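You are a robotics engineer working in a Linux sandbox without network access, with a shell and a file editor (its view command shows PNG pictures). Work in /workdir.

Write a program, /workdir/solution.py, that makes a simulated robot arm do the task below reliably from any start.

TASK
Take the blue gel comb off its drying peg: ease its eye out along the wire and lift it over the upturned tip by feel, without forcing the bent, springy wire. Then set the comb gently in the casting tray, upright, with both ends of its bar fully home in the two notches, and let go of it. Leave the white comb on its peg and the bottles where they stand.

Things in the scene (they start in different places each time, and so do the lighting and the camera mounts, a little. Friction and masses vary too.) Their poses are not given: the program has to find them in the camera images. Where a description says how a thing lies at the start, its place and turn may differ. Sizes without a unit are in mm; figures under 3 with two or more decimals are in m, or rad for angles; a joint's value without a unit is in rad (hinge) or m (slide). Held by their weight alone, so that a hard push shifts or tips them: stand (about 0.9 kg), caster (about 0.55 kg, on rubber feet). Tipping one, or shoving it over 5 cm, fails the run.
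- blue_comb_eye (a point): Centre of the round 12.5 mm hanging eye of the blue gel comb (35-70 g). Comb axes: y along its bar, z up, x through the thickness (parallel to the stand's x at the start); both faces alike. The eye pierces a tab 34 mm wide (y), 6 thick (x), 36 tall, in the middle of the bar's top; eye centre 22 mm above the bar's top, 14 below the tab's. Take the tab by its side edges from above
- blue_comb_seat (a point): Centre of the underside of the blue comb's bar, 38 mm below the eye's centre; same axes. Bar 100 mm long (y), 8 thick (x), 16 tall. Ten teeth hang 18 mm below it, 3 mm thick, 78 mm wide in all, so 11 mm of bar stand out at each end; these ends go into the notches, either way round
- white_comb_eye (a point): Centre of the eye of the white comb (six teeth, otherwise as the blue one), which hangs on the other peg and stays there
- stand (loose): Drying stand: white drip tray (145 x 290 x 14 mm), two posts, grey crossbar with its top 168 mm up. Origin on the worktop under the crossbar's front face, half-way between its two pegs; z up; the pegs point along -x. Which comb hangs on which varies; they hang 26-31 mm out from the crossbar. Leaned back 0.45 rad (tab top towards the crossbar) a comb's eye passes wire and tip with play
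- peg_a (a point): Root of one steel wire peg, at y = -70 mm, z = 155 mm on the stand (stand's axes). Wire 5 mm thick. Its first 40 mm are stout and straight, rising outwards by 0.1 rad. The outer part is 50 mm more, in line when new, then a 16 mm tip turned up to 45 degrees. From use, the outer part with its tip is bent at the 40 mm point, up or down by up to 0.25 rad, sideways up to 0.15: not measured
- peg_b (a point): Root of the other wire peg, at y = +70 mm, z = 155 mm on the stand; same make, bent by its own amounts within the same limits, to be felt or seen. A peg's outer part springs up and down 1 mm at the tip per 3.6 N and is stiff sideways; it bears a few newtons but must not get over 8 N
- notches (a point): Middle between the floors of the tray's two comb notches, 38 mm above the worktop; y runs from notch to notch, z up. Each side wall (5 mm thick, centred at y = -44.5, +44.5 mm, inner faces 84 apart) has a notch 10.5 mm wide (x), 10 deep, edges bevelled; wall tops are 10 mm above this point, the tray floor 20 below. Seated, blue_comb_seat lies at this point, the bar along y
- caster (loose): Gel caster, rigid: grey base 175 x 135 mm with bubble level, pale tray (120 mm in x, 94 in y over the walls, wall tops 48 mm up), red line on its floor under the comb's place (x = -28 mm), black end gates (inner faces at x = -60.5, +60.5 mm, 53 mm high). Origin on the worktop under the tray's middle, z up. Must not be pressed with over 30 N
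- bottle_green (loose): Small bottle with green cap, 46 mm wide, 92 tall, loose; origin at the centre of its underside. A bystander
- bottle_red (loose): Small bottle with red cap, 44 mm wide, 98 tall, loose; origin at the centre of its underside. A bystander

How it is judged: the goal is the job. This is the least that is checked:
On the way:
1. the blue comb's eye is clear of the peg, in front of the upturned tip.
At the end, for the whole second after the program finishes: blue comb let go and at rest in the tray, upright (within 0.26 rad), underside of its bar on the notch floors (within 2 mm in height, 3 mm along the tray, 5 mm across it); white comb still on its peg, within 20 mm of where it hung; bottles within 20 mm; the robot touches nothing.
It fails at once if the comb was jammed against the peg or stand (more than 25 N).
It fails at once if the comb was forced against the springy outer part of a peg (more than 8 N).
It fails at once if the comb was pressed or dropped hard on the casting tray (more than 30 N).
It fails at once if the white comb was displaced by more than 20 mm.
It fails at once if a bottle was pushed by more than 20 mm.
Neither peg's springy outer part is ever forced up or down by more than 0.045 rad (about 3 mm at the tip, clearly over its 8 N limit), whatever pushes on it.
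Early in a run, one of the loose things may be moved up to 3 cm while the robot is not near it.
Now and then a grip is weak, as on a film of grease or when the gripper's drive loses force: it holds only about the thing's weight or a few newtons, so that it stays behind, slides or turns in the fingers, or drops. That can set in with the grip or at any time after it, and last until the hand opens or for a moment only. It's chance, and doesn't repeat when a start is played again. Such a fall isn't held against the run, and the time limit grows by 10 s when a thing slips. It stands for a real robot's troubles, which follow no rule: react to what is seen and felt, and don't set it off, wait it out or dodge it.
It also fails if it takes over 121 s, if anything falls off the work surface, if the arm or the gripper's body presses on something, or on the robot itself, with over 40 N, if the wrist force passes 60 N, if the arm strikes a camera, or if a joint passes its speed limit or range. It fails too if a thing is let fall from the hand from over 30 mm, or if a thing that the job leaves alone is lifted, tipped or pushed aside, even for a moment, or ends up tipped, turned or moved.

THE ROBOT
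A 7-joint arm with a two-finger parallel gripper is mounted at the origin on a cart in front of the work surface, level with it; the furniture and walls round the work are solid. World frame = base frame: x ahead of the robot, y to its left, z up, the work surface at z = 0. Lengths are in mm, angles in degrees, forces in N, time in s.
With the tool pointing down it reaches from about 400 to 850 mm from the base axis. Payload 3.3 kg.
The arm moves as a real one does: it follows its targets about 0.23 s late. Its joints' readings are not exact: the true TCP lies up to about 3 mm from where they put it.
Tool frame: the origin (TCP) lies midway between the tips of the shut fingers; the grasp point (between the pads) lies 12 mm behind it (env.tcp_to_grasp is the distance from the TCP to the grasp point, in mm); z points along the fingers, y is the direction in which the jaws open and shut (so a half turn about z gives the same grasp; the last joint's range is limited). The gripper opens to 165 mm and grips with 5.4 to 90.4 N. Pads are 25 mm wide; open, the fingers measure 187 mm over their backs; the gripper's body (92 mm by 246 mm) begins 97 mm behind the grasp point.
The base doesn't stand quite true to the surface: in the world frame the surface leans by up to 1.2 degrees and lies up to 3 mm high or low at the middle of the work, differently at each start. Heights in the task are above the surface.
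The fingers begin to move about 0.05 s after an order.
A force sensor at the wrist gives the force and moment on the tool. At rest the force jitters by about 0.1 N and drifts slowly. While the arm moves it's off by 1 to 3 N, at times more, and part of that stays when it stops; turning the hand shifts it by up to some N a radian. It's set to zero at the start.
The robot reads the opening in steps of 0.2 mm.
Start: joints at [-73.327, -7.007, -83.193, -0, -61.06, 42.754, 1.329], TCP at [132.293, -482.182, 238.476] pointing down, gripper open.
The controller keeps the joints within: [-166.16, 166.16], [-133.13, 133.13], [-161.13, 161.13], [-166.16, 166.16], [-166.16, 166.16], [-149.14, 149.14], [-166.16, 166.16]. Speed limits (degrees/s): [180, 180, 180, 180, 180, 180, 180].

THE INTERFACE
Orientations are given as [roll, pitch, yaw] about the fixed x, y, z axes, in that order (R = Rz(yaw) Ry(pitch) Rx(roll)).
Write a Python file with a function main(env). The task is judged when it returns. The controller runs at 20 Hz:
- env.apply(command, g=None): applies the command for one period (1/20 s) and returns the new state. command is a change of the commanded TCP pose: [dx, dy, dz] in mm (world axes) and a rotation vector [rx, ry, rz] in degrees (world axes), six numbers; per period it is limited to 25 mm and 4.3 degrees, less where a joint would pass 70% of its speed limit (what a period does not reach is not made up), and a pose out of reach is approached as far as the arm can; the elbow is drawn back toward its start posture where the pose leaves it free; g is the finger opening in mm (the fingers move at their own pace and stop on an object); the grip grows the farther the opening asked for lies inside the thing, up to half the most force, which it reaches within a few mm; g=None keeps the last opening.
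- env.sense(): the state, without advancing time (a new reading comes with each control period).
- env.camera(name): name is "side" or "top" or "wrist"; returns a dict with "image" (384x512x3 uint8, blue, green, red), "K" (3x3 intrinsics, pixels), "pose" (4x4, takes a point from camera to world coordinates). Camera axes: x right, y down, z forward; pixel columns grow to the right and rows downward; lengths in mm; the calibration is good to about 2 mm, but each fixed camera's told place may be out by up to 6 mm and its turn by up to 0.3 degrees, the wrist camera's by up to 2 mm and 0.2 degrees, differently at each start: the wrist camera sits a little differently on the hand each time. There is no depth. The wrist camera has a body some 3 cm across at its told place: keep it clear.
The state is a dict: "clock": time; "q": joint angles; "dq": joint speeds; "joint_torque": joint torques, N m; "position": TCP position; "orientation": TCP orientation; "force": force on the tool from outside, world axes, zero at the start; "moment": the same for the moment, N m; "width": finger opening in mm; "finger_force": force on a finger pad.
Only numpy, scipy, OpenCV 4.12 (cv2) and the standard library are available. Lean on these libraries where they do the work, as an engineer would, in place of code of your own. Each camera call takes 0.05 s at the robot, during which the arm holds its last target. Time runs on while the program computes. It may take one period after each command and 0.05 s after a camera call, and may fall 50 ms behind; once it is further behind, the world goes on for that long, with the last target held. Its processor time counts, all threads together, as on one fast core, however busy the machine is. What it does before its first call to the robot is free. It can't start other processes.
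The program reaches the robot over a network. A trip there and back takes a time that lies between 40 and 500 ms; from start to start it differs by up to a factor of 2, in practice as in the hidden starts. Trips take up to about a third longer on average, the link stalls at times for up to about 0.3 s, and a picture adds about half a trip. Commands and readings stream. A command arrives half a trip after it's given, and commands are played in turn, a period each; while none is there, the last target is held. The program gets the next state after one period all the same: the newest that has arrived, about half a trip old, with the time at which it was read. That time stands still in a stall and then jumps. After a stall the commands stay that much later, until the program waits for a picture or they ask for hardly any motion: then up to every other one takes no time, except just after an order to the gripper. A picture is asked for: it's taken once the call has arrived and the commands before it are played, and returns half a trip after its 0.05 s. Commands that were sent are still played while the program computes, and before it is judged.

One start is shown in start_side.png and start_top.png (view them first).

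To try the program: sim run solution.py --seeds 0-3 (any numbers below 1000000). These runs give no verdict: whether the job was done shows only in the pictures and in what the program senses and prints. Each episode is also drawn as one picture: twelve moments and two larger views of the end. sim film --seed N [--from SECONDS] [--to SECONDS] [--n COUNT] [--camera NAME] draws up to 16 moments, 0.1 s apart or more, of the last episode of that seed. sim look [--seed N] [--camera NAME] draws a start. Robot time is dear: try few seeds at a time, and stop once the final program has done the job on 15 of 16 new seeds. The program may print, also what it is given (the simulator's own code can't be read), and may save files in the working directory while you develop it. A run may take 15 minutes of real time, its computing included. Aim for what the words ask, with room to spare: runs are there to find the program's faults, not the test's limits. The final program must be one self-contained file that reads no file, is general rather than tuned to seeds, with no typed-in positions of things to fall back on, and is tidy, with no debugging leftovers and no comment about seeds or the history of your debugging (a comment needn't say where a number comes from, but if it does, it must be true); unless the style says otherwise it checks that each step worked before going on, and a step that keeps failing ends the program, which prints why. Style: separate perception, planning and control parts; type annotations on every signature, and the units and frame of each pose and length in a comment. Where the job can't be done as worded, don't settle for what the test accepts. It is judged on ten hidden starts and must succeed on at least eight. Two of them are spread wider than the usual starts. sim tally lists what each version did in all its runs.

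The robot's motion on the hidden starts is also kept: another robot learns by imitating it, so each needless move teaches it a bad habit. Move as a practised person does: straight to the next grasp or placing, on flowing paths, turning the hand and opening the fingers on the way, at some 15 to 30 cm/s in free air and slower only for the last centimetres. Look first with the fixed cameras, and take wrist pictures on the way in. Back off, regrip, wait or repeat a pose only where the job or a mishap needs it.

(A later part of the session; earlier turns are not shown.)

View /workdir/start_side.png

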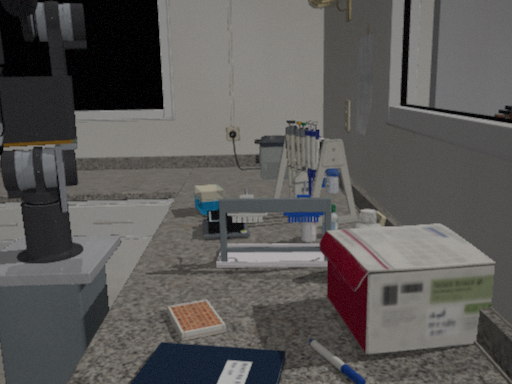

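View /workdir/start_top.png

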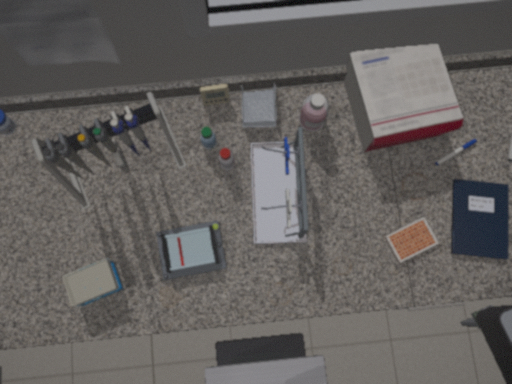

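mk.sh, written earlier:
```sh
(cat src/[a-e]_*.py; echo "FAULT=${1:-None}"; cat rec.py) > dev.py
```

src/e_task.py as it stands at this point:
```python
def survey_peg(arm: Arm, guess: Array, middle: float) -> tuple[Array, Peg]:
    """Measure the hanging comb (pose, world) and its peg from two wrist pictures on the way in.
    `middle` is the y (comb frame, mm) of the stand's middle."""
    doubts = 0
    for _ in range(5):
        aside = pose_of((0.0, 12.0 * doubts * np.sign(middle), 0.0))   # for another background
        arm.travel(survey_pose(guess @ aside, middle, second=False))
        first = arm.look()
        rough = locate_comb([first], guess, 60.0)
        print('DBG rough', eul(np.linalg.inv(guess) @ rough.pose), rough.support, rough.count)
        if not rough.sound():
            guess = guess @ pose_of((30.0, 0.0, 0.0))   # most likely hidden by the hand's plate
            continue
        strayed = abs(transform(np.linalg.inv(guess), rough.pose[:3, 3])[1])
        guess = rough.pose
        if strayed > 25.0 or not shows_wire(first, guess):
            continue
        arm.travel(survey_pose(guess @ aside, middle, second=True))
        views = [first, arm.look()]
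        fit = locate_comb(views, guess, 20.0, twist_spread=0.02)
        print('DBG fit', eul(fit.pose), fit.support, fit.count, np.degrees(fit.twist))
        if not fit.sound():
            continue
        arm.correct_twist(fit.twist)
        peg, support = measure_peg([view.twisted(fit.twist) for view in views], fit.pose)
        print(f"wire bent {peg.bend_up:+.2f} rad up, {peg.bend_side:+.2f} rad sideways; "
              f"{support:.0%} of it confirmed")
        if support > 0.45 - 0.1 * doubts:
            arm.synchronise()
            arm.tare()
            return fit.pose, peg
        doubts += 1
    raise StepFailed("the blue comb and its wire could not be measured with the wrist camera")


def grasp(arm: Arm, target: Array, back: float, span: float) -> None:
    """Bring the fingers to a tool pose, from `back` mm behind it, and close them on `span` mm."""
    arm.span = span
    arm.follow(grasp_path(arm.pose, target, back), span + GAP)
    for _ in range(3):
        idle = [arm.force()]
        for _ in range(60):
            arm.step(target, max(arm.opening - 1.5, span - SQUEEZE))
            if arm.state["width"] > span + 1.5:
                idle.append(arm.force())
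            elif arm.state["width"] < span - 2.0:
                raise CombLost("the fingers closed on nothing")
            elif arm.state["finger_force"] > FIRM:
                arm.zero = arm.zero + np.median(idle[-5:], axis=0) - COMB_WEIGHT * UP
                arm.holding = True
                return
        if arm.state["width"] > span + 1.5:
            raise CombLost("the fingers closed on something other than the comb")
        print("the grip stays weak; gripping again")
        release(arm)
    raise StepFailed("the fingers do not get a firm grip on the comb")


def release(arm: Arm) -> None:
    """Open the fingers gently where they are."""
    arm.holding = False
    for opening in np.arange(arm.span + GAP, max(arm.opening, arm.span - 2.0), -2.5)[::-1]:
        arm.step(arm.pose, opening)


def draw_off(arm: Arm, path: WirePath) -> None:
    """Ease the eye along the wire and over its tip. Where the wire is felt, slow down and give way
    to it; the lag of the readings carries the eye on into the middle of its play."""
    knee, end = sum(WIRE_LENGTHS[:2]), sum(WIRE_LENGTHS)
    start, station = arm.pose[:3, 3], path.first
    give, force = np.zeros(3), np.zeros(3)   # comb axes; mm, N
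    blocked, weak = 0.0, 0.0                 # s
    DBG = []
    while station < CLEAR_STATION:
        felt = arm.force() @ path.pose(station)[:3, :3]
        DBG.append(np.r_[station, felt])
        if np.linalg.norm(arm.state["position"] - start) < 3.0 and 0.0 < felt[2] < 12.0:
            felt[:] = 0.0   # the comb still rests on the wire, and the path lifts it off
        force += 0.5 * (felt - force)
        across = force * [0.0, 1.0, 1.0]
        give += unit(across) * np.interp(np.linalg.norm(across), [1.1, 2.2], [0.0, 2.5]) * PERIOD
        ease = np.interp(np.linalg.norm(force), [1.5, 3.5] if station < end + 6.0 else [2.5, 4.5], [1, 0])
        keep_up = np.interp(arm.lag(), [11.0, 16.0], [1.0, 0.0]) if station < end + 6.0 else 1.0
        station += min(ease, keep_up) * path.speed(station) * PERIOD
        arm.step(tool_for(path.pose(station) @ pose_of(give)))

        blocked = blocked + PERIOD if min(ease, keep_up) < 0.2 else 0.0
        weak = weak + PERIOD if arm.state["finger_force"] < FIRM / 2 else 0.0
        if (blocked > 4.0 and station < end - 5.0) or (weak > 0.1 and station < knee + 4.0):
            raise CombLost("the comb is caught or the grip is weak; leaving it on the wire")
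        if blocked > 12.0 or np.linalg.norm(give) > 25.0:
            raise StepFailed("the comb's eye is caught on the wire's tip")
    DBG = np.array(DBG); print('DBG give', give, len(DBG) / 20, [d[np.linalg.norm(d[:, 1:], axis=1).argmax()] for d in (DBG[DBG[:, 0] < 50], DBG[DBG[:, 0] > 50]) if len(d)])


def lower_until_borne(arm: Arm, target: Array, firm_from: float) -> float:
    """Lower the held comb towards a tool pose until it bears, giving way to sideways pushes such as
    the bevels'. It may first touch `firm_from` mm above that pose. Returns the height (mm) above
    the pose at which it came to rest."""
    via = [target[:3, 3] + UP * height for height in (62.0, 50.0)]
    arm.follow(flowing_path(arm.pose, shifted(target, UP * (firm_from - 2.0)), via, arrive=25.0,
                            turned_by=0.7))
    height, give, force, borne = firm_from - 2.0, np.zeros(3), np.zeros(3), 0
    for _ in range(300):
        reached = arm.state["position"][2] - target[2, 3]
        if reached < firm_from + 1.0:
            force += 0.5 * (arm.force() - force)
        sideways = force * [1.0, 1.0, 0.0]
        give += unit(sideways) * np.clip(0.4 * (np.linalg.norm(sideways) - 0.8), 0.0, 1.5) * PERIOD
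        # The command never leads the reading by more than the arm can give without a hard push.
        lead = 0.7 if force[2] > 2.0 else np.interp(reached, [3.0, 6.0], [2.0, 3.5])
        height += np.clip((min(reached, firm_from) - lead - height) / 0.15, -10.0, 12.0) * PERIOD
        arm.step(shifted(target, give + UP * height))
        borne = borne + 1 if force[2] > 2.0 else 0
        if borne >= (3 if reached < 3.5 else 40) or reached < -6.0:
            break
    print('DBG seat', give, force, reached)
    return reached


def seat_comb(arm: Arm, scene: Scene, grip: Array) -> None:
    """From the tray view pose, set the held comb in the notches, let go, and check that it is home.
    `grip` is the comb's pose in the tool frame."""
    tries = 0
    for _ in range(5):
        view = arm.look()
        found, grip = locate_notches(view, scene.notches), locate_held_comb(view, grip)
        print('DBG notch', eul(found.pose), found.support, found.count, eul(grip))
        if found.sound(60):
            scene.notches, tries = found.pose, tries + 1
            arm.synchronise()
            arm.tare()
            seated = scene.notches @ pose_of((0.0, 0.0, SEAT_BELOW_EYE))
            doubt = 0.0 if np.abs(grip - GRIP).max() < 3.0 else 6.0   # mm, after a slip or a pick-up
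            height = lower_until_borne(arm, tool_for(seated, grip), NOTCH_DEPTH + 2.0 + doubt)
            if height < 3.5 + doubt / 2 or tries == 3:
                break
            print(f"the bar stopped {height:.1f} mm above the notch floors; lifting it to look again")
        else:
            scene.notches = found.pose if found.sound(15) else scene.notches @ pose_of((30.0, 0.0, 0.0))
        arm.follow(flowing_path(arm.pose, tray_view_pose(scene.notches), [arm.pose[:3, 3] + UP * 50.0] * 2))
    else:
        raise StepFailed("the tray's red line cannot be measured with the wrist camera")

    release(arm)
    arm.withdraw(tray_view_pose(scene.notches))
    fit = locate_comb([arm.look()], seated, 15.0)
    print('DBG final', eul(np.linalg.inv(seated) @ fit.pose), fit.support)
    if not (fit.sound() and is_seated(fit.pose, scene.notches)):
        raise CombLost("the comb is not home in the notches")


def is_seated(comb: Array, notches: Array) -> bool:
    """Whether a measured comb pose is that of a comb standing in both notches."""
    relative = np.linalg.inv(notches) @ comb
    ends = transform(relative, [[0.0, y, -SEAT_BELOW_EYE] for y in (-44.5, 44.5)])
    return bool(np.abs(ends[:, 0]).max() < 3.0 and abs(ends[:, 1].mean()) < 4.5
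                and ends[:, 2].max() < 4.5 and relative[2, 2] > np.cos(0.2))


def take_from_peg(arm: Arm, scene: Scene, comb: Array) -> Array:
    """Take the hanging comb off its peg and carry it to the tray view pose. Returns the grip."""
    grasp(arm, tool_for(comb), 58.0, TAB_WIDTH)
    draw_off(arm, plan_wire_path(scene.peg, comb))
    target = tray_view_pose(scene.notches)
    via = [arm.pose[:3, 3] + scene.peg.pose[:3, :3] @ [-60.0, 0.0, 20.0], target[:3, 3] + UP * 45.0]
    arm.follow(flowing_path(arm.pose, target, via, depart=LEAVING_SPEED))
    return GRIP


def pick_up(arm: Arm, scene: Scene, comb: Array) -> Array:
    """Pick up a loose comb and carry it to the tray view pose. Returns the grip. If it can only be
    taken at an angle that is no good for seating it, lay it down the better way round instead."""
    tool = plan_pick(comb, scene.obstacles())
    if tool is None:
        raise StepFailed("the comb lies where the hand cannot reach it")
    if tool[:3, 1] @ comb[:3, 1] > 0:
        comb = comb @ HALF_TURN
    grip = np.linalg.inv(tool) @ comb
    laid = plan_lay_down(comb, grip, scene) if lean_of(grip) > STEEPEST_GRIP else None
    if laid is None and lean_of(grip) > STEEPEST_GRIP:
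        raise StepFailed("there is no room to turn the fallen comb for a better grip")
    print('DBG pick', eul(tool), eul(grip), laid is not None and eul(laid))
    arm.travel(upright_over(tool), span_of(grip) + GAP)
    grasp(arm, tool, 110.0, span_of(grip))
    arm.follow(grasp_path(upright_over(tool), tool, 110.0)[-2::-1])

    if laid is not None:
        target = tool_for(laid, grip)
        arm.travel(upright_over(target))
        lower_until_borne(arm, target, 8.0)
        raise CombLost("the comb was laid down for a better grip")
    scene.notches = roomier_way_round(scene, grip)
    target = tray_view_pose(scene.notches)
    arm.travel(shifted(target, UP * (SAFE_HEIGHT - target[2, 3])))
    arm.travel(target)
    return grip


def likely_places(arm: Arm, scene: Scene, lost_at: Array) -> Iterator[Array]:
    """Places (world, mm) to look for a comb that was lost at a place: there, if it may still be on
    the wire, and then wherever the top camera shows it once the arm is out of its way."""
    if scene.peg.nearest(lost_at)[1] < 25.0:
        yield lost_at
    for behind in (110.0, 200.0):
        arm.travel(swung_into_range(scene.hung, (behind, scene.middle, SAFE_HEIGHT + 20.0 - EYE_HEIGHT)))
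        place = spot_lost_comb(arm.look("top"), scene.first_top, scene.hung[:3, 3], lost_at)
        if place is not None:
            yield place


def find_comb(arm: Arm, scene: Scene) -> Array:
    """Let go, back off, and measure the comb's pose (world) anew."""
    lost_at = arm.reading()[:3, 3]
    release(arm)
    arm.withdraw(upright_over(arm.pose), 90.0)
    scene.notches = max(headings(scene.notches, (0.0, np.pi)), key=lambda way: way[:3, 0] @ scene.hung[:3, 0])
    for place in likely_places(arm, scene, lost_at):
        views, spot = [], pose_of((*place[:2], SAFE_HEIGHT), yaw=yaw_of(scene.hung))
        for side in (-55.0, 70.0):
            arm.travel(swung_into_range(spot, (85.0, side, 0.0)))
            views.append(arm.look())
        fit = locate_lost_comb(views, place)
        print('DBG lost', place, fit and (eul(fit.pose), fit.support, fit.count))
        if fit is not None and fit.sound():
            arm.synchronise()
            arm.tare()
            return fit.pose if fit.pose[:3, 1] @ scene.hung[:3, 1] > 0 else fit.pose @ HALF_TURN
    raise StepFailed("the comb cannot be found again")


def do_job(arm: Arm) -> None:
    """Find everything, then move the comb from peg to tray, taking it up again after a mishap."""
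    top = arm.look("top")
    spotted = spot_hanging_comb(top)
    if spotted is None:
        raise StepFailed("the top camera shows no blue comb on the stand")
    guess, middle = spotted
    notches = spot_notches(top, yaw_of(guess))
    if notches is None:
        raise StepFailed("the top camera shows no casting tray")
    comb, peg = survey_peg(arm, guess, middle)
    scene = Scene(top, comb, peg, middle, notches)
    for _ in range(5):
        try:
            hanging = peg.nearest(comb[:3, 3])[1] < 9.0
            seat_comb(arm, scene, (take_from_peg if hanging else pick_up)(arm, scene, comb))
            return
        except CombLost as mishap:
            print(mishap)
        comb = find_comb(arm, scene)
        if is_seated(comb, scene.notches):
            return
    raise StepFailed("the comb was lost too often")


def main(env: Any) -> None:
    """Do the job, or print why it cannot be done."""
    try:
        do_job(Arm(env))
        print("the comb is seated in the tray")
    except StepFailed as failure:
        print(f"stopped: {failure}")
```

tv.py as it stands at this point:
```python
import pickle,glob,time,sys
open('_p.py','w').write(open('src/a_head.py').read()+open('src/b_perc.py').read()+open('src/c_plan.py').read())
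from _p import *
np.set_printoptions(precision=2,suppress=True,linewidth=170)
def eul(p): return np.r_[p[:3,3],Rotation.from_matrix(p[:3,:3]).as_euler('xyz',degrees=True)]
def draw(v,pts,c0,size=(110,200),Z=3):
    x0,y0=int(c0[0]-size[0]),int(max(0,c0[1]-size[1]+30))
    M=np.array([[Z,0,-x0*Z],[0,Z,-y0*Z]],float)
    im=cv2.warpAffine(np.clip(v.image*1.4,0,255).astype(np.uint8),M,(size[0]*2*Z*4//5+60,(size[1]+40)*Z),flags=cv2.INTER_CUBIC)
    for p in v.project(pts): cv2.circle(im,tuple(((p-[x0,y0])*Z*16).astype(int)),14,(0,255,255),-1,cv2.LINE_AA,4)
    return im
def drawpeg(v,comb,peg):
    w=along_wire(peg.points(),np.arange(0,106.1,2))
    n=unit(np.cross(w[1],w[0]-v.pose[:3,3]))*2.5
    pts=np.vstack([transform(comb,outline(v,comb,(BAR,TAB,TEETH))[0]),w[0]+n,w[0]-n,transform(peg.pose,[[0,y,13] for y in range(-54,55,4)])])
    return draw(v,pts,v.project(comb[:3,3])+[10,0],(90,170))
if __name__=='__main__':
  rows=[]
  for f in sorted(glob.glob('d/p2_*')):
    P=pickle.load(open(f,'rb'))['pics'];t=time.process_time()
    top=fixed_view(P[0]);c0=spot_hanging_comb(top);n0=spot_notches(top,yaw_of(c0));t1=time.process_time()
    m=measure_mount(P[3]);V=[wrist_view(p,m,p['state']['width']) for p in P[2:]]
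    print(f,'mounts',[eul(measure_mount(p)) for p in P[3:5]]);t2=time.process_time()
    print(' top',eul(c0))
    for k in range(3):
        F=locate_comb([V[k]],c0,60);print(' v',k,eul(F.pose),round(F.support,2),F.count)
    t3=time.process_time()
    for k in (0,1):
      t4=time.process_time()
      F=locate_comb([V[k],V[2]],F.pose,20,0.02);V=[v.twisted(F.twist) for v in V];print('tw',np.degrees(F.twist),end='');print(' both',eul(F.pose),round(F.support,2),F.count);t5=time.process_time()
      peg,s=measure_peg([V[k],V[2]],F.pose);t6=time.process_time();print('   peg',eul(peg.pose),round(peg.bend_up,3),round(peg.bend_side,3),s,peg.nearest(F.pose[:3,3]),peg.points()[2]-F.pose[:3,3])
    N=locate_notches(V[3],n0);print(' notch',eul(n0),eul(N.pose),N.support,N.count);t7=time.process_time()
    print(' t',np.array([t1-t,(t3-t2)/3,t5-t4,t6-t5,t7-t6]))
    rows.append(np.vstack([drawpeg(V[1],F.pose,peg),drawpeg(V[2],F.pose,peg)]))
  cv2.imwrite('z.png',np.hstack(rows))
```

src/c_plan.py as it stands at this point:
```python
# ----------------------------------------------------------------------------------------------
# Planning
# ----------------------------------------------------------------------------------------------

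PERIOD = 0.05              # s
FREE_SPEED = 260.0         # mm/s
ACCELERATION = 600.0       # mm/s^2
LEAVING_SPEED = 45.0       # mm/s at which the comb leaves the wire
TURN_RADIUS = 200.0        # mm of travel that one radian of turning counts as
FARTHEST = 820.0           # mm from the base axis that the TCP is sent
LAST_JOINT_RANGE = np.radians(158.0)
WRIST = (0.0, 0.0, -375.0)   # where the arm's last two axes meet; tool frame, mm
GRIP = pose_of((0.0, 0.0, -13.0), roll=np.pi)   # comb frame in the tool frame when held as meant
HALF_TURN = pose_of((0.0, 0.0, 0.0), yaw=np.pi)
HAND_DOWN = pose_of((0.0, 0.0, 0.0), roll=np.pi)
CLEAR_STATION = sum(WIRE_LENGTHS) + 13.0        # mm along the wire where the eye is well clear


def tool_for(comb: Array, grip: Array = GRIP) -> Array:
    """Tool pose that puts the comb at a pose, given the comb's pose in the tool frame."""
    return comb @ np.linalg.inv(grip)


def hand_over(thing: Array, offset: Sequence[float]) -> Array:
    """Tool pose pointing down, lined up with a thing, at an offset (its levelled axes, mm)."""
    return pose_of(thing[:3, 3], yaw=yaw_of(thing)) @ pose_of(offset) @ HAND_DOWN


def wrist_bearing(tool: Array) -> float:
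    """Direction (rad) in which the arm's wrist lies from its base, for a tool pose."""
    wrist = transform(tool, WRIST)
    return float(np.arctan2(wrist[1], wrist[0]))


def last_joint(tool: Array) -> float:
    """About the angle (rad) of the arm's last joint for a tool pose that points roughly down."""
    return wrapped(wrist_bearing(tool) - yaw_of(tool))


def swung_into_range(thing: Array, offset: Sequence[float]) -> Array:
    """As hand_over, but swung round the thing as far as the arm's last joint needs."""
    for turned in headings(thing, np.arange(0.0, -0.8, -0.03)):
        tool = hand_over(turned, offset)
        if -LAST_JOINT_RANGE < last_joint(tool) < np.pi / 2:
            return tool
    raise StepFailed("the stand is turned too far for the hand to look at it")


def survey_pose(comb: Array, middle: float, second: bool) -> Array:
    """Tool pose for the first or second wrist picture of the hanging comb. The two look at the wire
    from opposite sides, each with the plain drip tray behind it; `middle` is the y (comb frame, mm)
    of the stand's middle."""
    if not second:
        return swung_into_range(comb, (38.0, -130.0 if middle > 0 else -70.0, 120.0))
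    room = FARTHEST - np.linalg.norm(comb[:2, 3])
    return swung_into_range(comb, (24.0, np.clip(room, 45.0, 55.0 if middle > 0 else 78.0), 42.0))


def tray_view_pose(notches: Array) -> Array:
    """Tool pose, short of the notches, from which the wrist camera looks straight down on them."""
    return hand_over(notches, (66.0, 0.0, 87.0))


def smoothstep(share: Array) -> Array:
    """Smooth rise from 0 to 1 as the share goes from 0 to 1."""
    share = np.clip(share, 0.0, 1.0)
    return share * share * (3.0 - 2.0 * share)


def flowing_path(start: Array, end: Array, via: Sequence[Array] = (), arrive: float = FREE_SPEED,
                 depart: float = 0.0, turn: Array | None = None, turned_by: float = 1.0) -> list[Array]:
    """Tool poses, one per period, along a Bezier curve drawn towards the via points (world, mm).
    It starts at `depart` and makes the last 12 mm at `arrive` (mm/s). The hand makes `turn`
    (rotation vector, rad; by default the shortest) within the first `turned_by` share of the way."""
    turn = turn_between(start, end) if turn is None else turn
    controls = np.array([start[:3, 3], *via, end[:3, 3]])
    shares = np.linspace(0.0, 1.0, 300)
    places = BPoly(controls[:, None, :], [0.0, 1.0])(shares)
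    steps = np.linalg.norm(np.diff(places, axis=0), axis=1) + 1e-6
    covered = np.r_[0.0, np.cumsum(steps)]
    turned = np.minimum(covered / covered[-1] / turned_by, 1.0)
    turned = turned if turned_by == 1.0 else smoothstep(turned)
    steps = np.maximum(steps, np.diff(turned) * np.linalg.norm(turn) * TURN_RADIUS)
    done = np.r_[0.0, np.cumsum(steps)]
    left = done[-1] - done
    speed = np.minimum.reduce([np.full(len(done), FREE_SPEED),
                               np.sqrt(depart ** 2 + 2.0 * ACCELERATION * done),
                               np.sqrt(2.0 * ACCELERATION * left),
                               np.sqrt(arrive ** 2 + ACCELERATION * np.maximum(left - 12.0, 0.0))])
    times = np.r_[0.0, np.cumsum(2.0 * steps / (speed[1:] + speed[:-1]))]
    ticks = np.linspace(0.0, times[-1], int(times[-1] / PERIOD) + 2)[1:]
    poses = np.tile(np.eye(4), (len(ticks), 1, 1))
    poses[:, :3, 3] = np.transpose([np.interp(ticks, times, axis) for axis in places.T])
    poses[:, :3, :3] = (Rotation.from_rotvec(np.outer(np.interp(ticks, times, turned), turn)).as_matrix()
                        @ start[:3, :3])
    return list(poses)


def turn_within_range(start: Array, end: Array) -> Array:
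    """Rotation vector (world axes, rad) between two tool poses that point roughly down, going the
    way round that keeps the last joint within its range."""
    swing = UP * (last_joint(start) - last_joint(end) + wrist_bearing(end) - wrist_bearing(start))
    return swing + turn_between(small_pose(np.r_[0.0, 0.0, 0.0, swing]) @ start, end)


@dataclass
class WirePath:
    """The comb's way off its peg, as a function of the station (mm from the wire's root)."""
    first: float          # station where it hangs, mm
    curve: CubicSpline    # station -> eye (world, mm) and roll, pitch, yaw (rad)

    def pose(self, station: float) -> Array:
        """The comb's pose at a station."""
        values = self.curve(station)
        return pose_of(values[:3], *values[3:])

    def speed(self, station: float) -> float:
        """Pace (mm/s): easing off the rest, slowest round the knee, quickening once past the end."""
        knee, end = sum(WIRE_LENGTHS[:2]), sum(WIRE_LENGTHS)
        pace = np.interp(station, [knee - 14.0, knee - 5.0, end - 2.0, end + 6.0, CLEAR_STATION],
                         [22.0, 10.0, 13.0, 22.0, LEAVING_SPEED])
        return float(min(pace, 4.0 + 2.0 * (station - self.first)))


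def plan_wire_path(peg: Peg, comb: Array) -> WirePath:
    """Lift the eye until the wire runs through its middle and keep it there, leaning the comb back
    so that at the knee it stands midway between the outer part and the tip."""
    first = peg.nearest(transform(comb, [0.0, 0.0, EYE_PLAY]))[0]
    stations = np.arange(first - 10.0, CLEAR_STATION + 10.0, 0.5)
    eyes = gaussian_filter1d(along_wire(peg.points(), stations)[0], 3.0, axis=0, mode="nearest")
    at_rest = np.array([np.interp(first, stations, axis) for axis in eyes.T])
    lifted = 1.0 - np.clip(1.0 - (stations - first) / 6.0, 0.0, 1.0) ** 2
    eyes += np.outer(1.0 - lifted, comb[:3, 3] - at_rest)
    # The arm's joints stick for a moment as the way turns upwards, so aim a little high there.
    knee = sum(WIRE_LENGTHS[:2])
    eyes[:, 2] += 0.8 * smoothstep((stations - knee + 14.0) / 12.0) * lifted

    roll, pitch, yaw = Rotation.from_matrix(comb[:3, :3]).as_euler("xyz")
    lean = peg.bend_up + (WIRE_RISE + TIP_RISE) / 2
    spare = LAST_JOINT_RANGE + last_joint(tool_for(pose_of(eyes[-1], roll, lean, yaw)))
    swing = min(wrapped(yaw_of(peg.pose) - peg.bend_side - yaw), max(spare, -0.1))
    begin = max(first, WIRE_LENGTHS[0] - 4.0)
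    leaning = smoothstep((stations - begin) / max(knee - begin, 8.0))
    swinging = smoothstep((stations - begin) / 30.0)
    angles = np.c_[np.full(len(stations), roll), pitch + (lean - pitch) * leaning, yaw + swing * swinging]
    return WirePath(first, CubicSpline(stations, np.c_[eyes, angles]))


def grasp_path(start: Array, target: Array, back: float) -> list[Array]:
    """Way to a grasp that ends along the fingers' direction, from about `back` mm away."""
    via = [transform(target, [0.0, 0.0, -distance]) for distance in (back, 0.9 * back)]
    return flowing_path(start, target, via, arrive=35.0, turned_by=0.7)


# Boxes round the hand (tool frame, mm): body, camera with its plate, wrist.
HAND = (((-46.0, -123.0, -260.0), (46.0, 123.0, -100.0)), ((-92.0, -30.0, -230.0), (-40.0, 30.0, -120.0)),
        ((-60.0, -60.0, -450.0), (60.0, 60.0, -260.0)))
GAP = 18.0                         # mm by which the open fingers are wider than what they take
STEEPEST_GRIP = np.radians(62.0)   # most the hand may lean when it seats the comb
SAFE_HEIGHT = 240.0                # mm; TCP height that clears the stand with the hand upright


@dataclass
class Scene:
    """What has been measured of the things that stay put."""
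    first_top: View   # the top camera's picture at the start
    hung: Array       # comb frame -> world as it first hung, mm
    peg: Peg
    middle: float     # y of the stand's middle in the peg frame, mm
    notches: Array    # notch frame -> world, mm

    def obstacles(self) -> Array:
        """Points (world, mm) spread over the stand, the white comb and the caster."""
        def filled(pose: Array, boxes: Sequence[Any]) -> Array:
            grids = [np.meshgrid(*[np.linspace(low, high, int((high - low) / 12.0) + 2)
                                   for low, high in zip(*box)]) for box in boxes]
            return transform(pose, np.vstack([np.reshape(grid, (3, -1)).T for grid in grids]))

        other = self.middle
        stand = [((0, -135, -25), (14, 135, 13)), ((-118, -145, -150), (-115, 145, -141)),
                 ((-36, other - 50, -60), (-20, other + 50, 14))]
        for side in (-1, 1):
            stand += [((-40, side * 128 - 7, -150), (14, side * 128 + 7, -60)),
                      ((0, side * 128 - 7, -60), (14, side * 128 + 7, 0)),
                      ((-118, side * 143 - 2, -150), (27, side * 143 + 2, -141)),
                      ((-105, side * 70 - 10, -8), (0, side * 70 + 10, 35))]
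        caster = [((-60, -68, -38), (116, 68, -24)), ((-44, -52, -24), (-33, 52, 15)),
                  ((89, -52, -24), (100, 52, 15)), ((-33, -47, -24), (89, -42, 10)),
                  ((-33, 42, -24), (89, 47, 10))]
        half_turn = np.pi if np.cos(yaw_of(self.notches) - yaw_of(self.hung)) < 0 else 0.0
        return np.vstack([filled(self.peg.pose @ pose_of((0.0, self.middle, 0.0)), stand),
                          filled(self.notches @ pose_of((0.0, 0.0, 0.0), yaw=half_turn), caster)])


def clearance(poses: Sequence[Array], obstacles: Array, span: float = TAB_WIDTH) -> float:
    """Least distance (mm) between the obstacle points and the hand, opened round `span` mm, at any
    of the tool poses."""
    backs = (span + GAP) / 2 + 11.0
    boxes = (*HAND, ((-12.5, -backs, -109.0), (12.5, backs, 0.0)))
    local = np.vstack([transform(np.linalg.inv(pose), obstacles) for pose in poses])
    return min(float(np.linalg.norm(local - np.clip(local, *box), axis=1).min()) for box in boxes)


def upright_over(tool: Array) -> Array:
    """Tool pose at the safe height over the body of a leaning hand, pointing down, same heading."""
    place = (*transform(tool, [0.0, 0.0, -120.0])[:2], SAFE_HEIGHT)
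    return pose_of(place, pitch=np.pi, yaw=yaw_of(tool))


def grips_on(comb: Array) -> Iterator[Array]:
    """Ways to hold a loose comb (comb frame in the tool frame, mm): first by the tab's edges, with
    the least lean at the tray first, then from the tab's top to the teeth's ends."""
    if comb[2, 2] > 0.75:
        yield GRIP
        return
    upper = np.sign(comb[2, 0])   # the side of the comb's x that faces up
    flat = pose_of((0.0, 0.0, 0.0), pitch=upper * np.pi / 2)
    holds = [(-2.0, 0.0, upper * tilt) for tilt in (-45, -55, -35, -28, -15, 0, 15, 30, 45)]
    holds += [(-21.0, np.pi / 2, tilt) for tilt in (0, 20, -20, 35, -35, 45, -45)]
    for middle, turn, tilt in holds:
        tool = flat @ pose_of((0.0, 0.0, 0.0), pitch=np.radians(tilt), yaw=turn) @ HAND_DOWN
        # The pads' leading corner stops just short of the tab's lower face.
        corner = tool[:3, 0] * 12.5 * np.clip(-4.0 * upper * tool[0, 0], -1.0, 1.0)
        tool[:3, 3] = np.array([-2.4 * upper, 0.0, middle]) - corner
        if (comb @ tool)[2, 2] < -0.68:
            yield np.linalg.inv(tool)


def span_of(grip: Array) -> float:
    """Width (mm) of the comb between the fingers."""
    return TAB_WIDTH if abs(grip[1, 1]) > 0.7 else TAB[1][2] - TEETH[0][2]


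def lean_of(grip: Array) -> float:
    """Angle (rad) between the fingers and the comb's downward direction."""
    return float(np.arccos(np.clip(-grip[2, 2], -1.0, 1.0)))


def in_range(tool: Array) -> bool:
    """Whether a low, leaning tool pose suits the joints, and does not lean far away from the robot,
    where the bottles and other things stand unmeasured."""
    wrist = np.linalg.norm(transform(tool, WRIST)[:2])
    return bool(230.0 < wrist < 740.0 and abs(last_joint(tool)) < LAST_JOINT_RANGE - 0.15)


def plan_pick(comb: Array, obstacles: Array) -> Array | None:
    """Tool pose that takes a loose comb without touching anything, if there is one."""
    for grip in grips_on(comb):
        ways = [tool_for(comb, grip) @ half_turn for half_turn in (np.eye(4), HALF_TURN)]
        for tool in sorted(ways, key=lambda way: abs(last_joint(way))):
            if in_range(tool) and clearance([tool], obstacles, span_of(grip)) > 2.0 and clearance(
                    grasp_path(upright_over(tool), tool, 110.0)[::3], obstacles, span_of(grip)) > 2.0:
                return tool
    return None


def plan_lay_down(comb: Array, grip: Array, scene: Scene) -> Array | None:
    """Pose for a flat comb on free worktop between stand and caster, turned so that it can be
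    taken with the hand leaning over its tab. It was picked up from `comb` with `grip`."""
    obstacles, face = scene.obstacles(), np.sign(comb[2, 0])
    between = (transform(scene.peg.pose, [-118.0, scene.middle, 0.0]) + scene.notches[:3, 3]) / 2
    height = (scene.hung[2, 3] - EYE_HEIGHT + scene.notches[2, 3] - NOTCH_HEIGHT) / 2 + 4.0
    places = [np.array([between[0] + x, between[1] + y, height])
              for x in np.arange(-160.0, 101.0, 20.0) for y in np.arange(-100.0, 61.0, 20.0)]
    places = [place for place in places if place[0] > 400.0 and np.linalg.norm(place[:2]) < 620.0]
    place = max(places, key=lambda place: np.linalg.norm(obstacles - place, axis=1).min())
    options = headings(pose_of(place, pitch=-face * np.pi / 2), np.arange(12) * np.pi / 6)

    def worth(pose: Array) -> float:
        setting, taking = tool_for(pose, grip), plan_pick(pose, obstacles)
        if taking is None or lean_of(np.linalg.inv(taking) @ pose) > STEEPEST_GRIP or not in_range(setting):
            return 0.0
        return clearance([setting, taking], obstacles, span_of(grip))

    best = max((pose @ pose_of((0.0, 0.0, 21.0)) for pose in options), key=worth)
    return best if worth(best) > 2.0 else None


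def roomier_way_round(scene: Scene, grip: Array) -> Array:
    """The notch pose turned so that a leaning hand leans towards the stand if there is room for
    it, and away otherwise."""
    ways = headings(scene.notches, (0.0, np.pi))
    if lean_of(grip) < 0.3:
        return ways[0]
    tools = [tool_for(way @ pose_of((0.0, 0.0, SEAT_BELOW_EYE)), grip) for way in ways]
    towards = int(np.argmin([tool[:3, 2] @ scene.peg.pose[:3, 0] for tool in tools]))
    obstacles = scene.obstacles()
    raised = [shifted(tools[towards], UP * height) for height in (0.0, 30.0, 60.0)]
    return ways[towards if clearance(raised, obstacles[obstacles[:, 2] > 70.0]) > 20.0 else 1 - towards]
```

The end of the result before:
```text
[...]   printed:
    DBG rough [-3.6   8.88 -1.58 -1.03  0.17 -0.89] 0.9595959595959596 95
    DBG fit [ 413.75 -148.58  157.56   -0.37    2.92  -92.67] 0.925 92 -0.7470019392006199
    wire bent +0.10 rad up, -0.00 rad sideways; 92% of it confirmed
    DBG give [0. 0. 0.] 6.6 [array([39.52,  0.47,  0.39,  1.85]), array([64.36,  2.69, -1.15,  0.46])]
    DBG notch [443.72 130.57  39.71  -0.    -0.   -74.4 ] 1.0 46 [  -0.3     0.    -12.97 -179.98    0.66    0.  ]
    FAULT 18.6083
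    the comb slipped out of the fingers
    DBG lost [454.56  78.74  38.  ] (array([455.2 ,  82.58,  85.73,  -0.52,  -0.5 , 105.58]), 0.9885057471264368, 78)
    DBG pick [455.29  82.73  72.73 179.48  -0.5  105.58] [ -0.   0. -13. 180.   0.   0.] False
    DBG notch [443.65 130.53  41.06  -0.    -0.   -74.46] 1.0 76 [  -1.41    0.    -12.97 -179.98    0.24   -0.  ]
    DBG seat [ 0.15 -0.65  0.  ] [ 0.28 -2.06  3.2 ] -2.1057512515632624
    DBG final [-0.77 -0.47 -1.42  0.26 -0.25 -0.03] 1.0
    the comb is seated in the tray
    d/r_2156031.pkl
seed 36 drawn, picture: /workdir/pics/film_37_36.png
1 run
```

```bash
cd /workdir; python3 -c "
import pickle,glob,numpy as np
np.set_printoptions(precision=1,suppress=True,linewidth=170)
d=pickle.load(open('d/r_2155378.pkl','rb'));L=d['log']
n=0
for l in L:
  s=l[2]
  if s['position'][2]<19 and n<45: n+=1;print(round(s['clock'],2),s['position'],s['orientation'],s['force'],round(s['width'],1),round(s['finger_force'],1))
"; python3 -c "
import cv2
i=cv2.imread('w/0.png');j=cv2.imread('w/5.png');import numpy as np
cv2.imwrite('z.png',np.hstack([cv2.resize((np.clip(k[200:320,a:a+130]/255.,0,1)**.5*255).astype('uint8'),None,fx=4,fy=4,interpolation=cv2.INTER_CUBIC) for k in (i,j) for a in (10,382)]))"
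```

View /workdir/z.png

```text
32.23 [464.1 -39.7  18. ] [-165.1   29.1 -171.8] [ 1.  -0.3 -0.2] 50.8 0.0
32.28 [464.6 -39.8  17. ] [-165.1   29.1 -171.8] [ 0.9  0.  -0. ] 49.4 0.0
32.33 [465.  -39.9  16.4] [-165.1   29.1 -171.8] [ 1.  -0.2  0.4] 47.9 0.0
32.38 [465.3 -39.9  15.9] [-165.1   29.1 -171.8] [ 1.  -0.4  0.1] 46.5 0.0
32.43 [465.5 -39.9  15.6] [-165.1   29.1 -171.8] [ 0.9 -0.3 -0. ] 44.9 0.0
32.48 [465.6 -39.9  15.5] [-165.1   29.1 -171.7] [ 1.  -0.4  0. ] 43.5 0.0
32.53 [465.7 -39.9  15.3] [-165.1   29.1 -171.7] [ 0.7 -0.4  0.1] 41.8 0.0
32.55 [465.7 -39.9  15.3] [-165.1   29.1 -171.7] [ 0.6 -0.3  0.2] 41.4 0.0
32.6 [465.8 -39.9  15.2] [-165.1   29.1 -171.7] [ 0.7 -0.4 -0. ] 40.0 0.0
32.65 [465.8 -39.9  15.1] [-165.1   29.1 -171.7] [ 0.8 -0.2  0.2] 38.3 0.0
32.73 [465.9 -39.8  15.1] [-165.1   29.1 -171.7] [ 0.9 -0.3  0. ] 36.2 0.0
32.77 [465.9 -39.8  15. ] [-165.1   29.1 -171.7] [ 1.  -0.3  0.1] 34.8 0.0
32.83 [465.9 -39.8  15. ] [-165.1   29.1 -171.7] [ 0.9 -0.   0. ] 32.9 4.7
32.88 [466.  -39.7  15. ] [-165.1   29.1 -171.7] [ 0.9 -0.4  0.2] 31.7 10.6
32.9 [466.  -39.6  15. ] [-165.1   29.1 -171.7] [ 0.8 -0.4  0.6] 31.3 1.4
32.95 [466.1 -39.4  14.9] [-165.1   29.1 -171.7] [ 0.9 -0.4  0.4] 30.3 0.2
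33.0 [466.1 -39.3  14.9] [-165.1   29.1 -171.7] [ 0.8 -0.3  0.4] 30.1 0.3
33.08 [466.2 -39.3  14.9] [-165.1   29.1 -171.7] [ 1.1 -0.2  0.2] 30.1 0.3
33.12 [466.2 -39.3  14.9] [-165.1   29.1 -171.7] [ 1.1 -0.3  0.1] 30.1 0.3
33.12 [466.2 -39.3  14.9] [-165.1   29.1 -171.7] [ 1.1 -0.3  0.1] 30.1 0.3
33.17 [466.1 -39.4  14.8] [-165.1   29.1 -171.7] [ 1.1 -0.2  0.3] 30.1 0.4
33.22 [466.  -39.5  14.7] [-165.1   29.1 -171.7] [ 1.1 -0.3  0.4] 30.1 0.4
33.3 [465.8 -39.5  14.6] [-165.1   29.1 -171.7] [ 1.3 -0.2  0.3] 30.1 0.3
33.38 [465.6 -39.5  14.5] [-165.1   29.1 -171.7] [ 1.2 -0.2  0.2] 30.1 0.3
33.42 [465.6 -39.5  14.4] [-165.1   29.1 -171.7] [ 1.1 -0.3  0.1] 30.1 0.3
33.46 [465.5 -39.5  14.4] [-165.1   29.1 -171.7] [ 0.9 -0.2  0.2] 32.0 0.0
33.5 [465.4 -39.6  14.3] [-165.1   29.  -171.7] [ 1.  -0.4  0.1] 34.5 0.0
33.55 [465.3 -39.6  14.2] [-165.1   29.  -171.7] [ 1.  -0.4  0.3] 37.1 0.0
33.61 [465.3 -39.7  14.2] [-165.1   29.  -171.7] [ 0.9 -0.4  0.1] 40.0 0.0
33.66 [465.2 -39.8  14.1] [-165.1   29.  -171.7] [ 1.  -0.2  0.1] 42.5 0.0
33.69 [465.2 -39.9  14.1] [-165.1   29.  -171.7] [ 0.9 -0.3  0.2] 44.2 0.0
33.74 [465.2 -40.   14.1] [-165.1   29.  -171.7] [ 0.8 -0.3  0. ] 46.8 0.0
33.79 [465.2 -40.   14. ] [-165.1   29.  -171.7] [ 0.9 -0.5 -0. ] 49.1 0.0
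33.82 [465.1 -40.1  14. ] [-165.1   29.  -171.7] [ 0.9 -0.4  0. ] 50.3 0.0
33.87 [465.1 -40.2  14.1] [-165.1   29.  -171.7] [ 0.8 -0.2 -0.1] 51.5 0.0
33.98 [465.2 -40.1  15.9] [-165.1   29.  -171.7] [ 1.  -0.6  0.1] 51.9 0.0
34.02 [464.6 -39.7  17.2] [-165.2   28.8 -171.8] [ 0.5 -0.7 -0.5] 51.9 0.0
34.04 [464.2 -39.6  17.8] [-165.3   28.7 -171.8] [ 0.6 -0.3 -0.5] 51.9 0.0
46.13 [463.6 -41.   18.6] [-165.2   30.2 -172.7] [ 0.8 -0.8  0.2] 51.0 0.0
46.17 [464.  -41.1  17.9] [-165.2   30.2 -172.7] [ 0.9 -0.9  0.2] 50.1 0.0
46.2 [464.3 -41.2  17.3] [-165.2   30.2 -172.7] [ 0.9 -0.7  0.4] 49.1 0.0
46.25 [464.7 -41.2  16.7] [-165.2   30.2 -172.6] [ 0.9 -0.7  0.6] 47.7 0.0
46.33 [465.1 -41.3  16.1] [-165.2   30.2 -172.6] [ 1.4 -0.8  0.2] 45.4 0.0
46.38 [465.2 -41.3  15.9] [-165.2   30.2 -172.6] [ 1.  -0.7  0.4] 43.9 0.0
46.39 [465.3 -41.3  15.9] [-165.2   30.2 -172.6] [ 1.1 -0.7  0.4] 43.5 0.0
```

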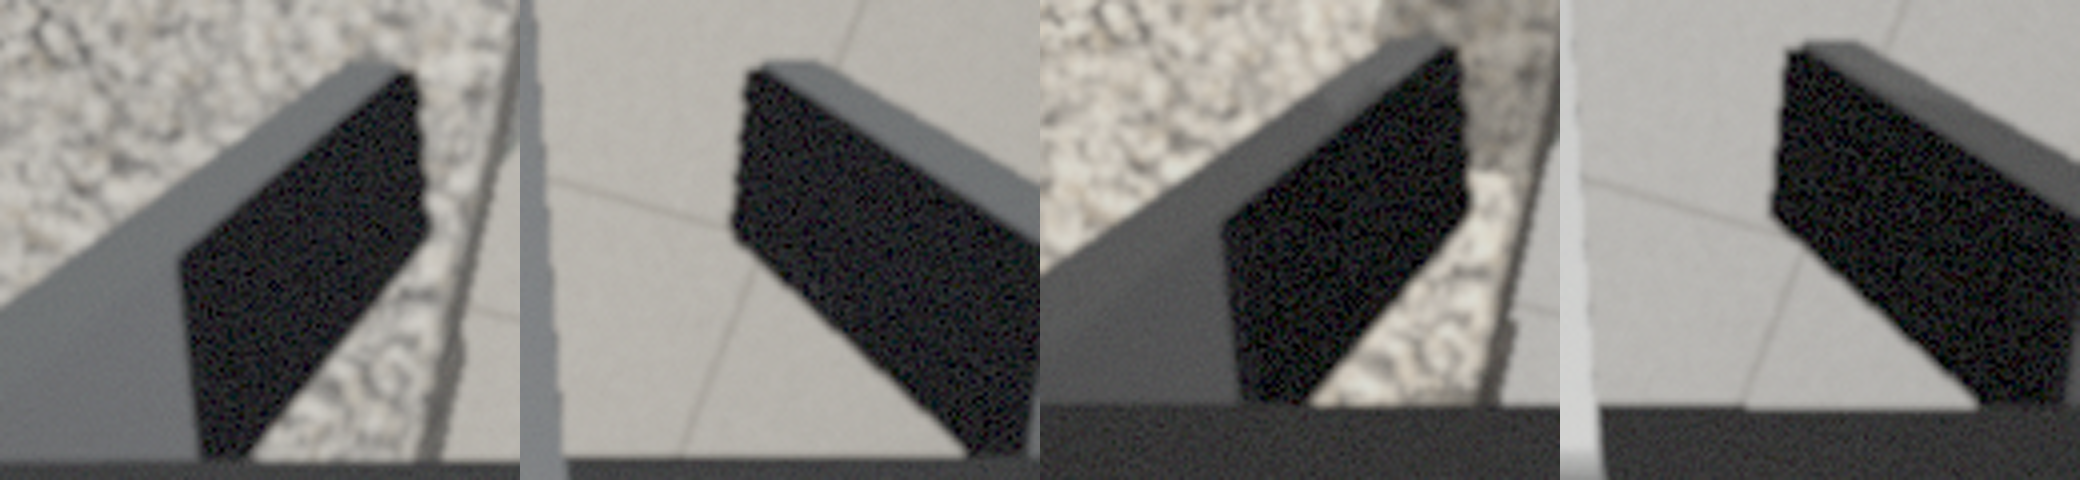

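```bash
cd /workdir; python3 - <<'E'
s=open('src/e_task.py').read()
s=s.replace('''def grasp(arm: Arm, target: Array, back: float, span: float) -> None:
    """Bring the fingers to a tool pose, from `back` mm behind it, and close them on `span` mm."""
    arm.span = span
    arm.follow(grasp_path(arm.pose, target, back), span + GAP)
''','''def grasp(arm: Arm, span: float) -> None:
    """Close the fingers where they are, on a part of the comb `span` mm wide."""
    arm.span = span
''').replace("arm.step(target, max(arm.opening - 1.5","arm.step(arm.pose, max(arm.opening - 1.5")
a=s.index('def lower_until_borne(');b=s.index("    for _ in range(300):")
s=s[:a]+'''def set_down(arm: Arm, target: Array, firm_from: float) -> float:
    """Bring the held comb down towards a tool pose until it bears; see feel_down."""
    via = [target[:3, 3] + UP * height for height in (62.0, 50.0)]
    above = shifted(target, UP * (firm_from - 2.0))
    arm.follow(flowing_path(arm.pose, above, via, arrive=25.0, turned_by=0.7))
    return feel_down(arm, target, firm_from, -6.0)


def feel_down(arm: Arm, target: Array, firm_from: float, lowest: float) -> float:
    """From just above a tool pose, lower the hand until something bears it, giving way to sideways
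    pushes such as the bevels'. Heights are in mm above that pose: the first touch may come at
    `firm_from`, and the hand goes no lower than `lowest`. Returns the height reached."""
    height, give, force, borne = arm.pose[2, 3] - target[2, 3], np.zeros(3), np.zeros(3), 0
'''+s[b:]
s=s.replace("        arm.step(shifted(target, give + UP * height))","        height = max(height, lowest)\n        arm.step(shifted(target, give + UP * height))").replace("or reached < -6.0:","or reached < lowest + 0.7:")
s=s.replace("lower_until_borne(arm","set_down(arm")
s=s.replace("    grasp(arm, tool_for(comb), 58.0, TAB_WIDTH)\n","    arm.follow(grasp_path(arm.pose, tool_for(comb), 58.0), TAB_WIDTH + GAP)\n    grasp(arm, TAB_WIDTH)\n")
s=s.replace('''    grasp(arm, tool, 110.0, span_of(grip))
    arm.follow(grasp_path(upright_over(tool), tool, 110.0)[-2::-1])
''','''    arm.follow(grasp_path(arm.pose, tool, 110.0))
    if lean_of(grip) > 0.3:   # lying: the fingertips go right down to what it lies on
        height = feel_down(arm, tool, 2.0, -5.0)
        arm.step(shifted(tool, UP * (height + 0.3)))
        grip = np.linalg.inv(shifted(tool, UP * max(height, -2.5))) @ comb
    grasp(arm, span_of(grip))
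    arm.follow(grasp_path(upright_over(tool), arm.pose, 110.0)[-2::-1])
''')
open('src/e_task.py','w').write(s)
s=open('src/c_plan.py').read()
s=s.replace("tool[:3, 0] * 12.5 *","tool[:3, 0] * 11.0 *")
open('src/c_plan.py','w').write(s)
s=open('rec.py').read()
s="import warnings;warnings.simplefilter('ignore')\n"+s;open('rec.py','w').write(s)
E
sh mk.sh '(190,38,8)'; sim run dev.py --seeds 34
```

```text
seed 34: ran (76.15 s, 1.56 s of it while the program computed)
  peaks (forces smoothed over 0.04 s; joint_speed as a share of its limit): {'wrist_N': 31.21, 'joint_speed': 0.46}
  printed:
    DBG rough [-5.3   8.12 -8.25 -1.09  0.52 -0.61] 0.9791666666666666 94
    DBG fit [ 613.84 -151.37  148.8     0.57    3.44  -85.34] 0.7379679144385026 58 -0.6243147249823576
    wire bent +0.16 rad up, -0.12 rad sideways; 87% of it confirmed
    DBG give [0. 0. 0.] 6.65 [array([37.82,  0.39,  0.54,  7.21]), array([63.26,  1.86, -0.35,  0.48])]
    FAULT 16.625
    the comb slipped out of the fingers
    DBG lost [419.8  -36.74  38.  ] (array([454.89, -32.82,  10.27, -84.94,  78.55, -91.03]), 0.9672131147540983, 86)
    DBG pick [ 434.    -31.11    7.55 -178.98  -11.4   -96.19] [ -0.  -21.   -2.4  90.   90.    0. ] [ 598.08   76.97    1.4  -120.    -90.      0.  ]
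    DBG seat [0. 0. 0.] [-0.23 -0.46  0.33] -4.40307206525069
    DBG seat [0. 0. 0.] [-0.39  0.38  3.91] -0.19649104443587895
    the comb was laid down for a better grip
    DBG lost [575.13  43.11  38.  ] (array([600.42,  77.14,   1.21,  13.19,  89.08,  73.45]), 0.9354838709677419, 86)
    DBG pick [ 594.6    66.93    3.79  179.76  -27.1  -119.63] [-11.64   0.    -3.06 180.    62.     0.  ] False
    DBG seat [-0.01 -0.01  0.  ] [-0.02 -0.19  2.56] -2.9147328167870663
    DBG notch [422.16 202.    36.74  -0.    -0.    74.68] 1.0 74 [-10.16  -0.54  -5.79 179.99  62.02  -0.07]
    DBG seat [-0.27 -0.7   0.  ] [ 0.63 -0.62  3.14] -0.19483288683593258
    DBG final [-1.65 -0.52 -2.38  0.43 -0.68 -0.15] 0.8767123287671232
    the comb is seated in the tray
    d/r_2157354.pkl
seed 34 drawn, picture: /workdir/pics/film_38_34.png
1 run
```

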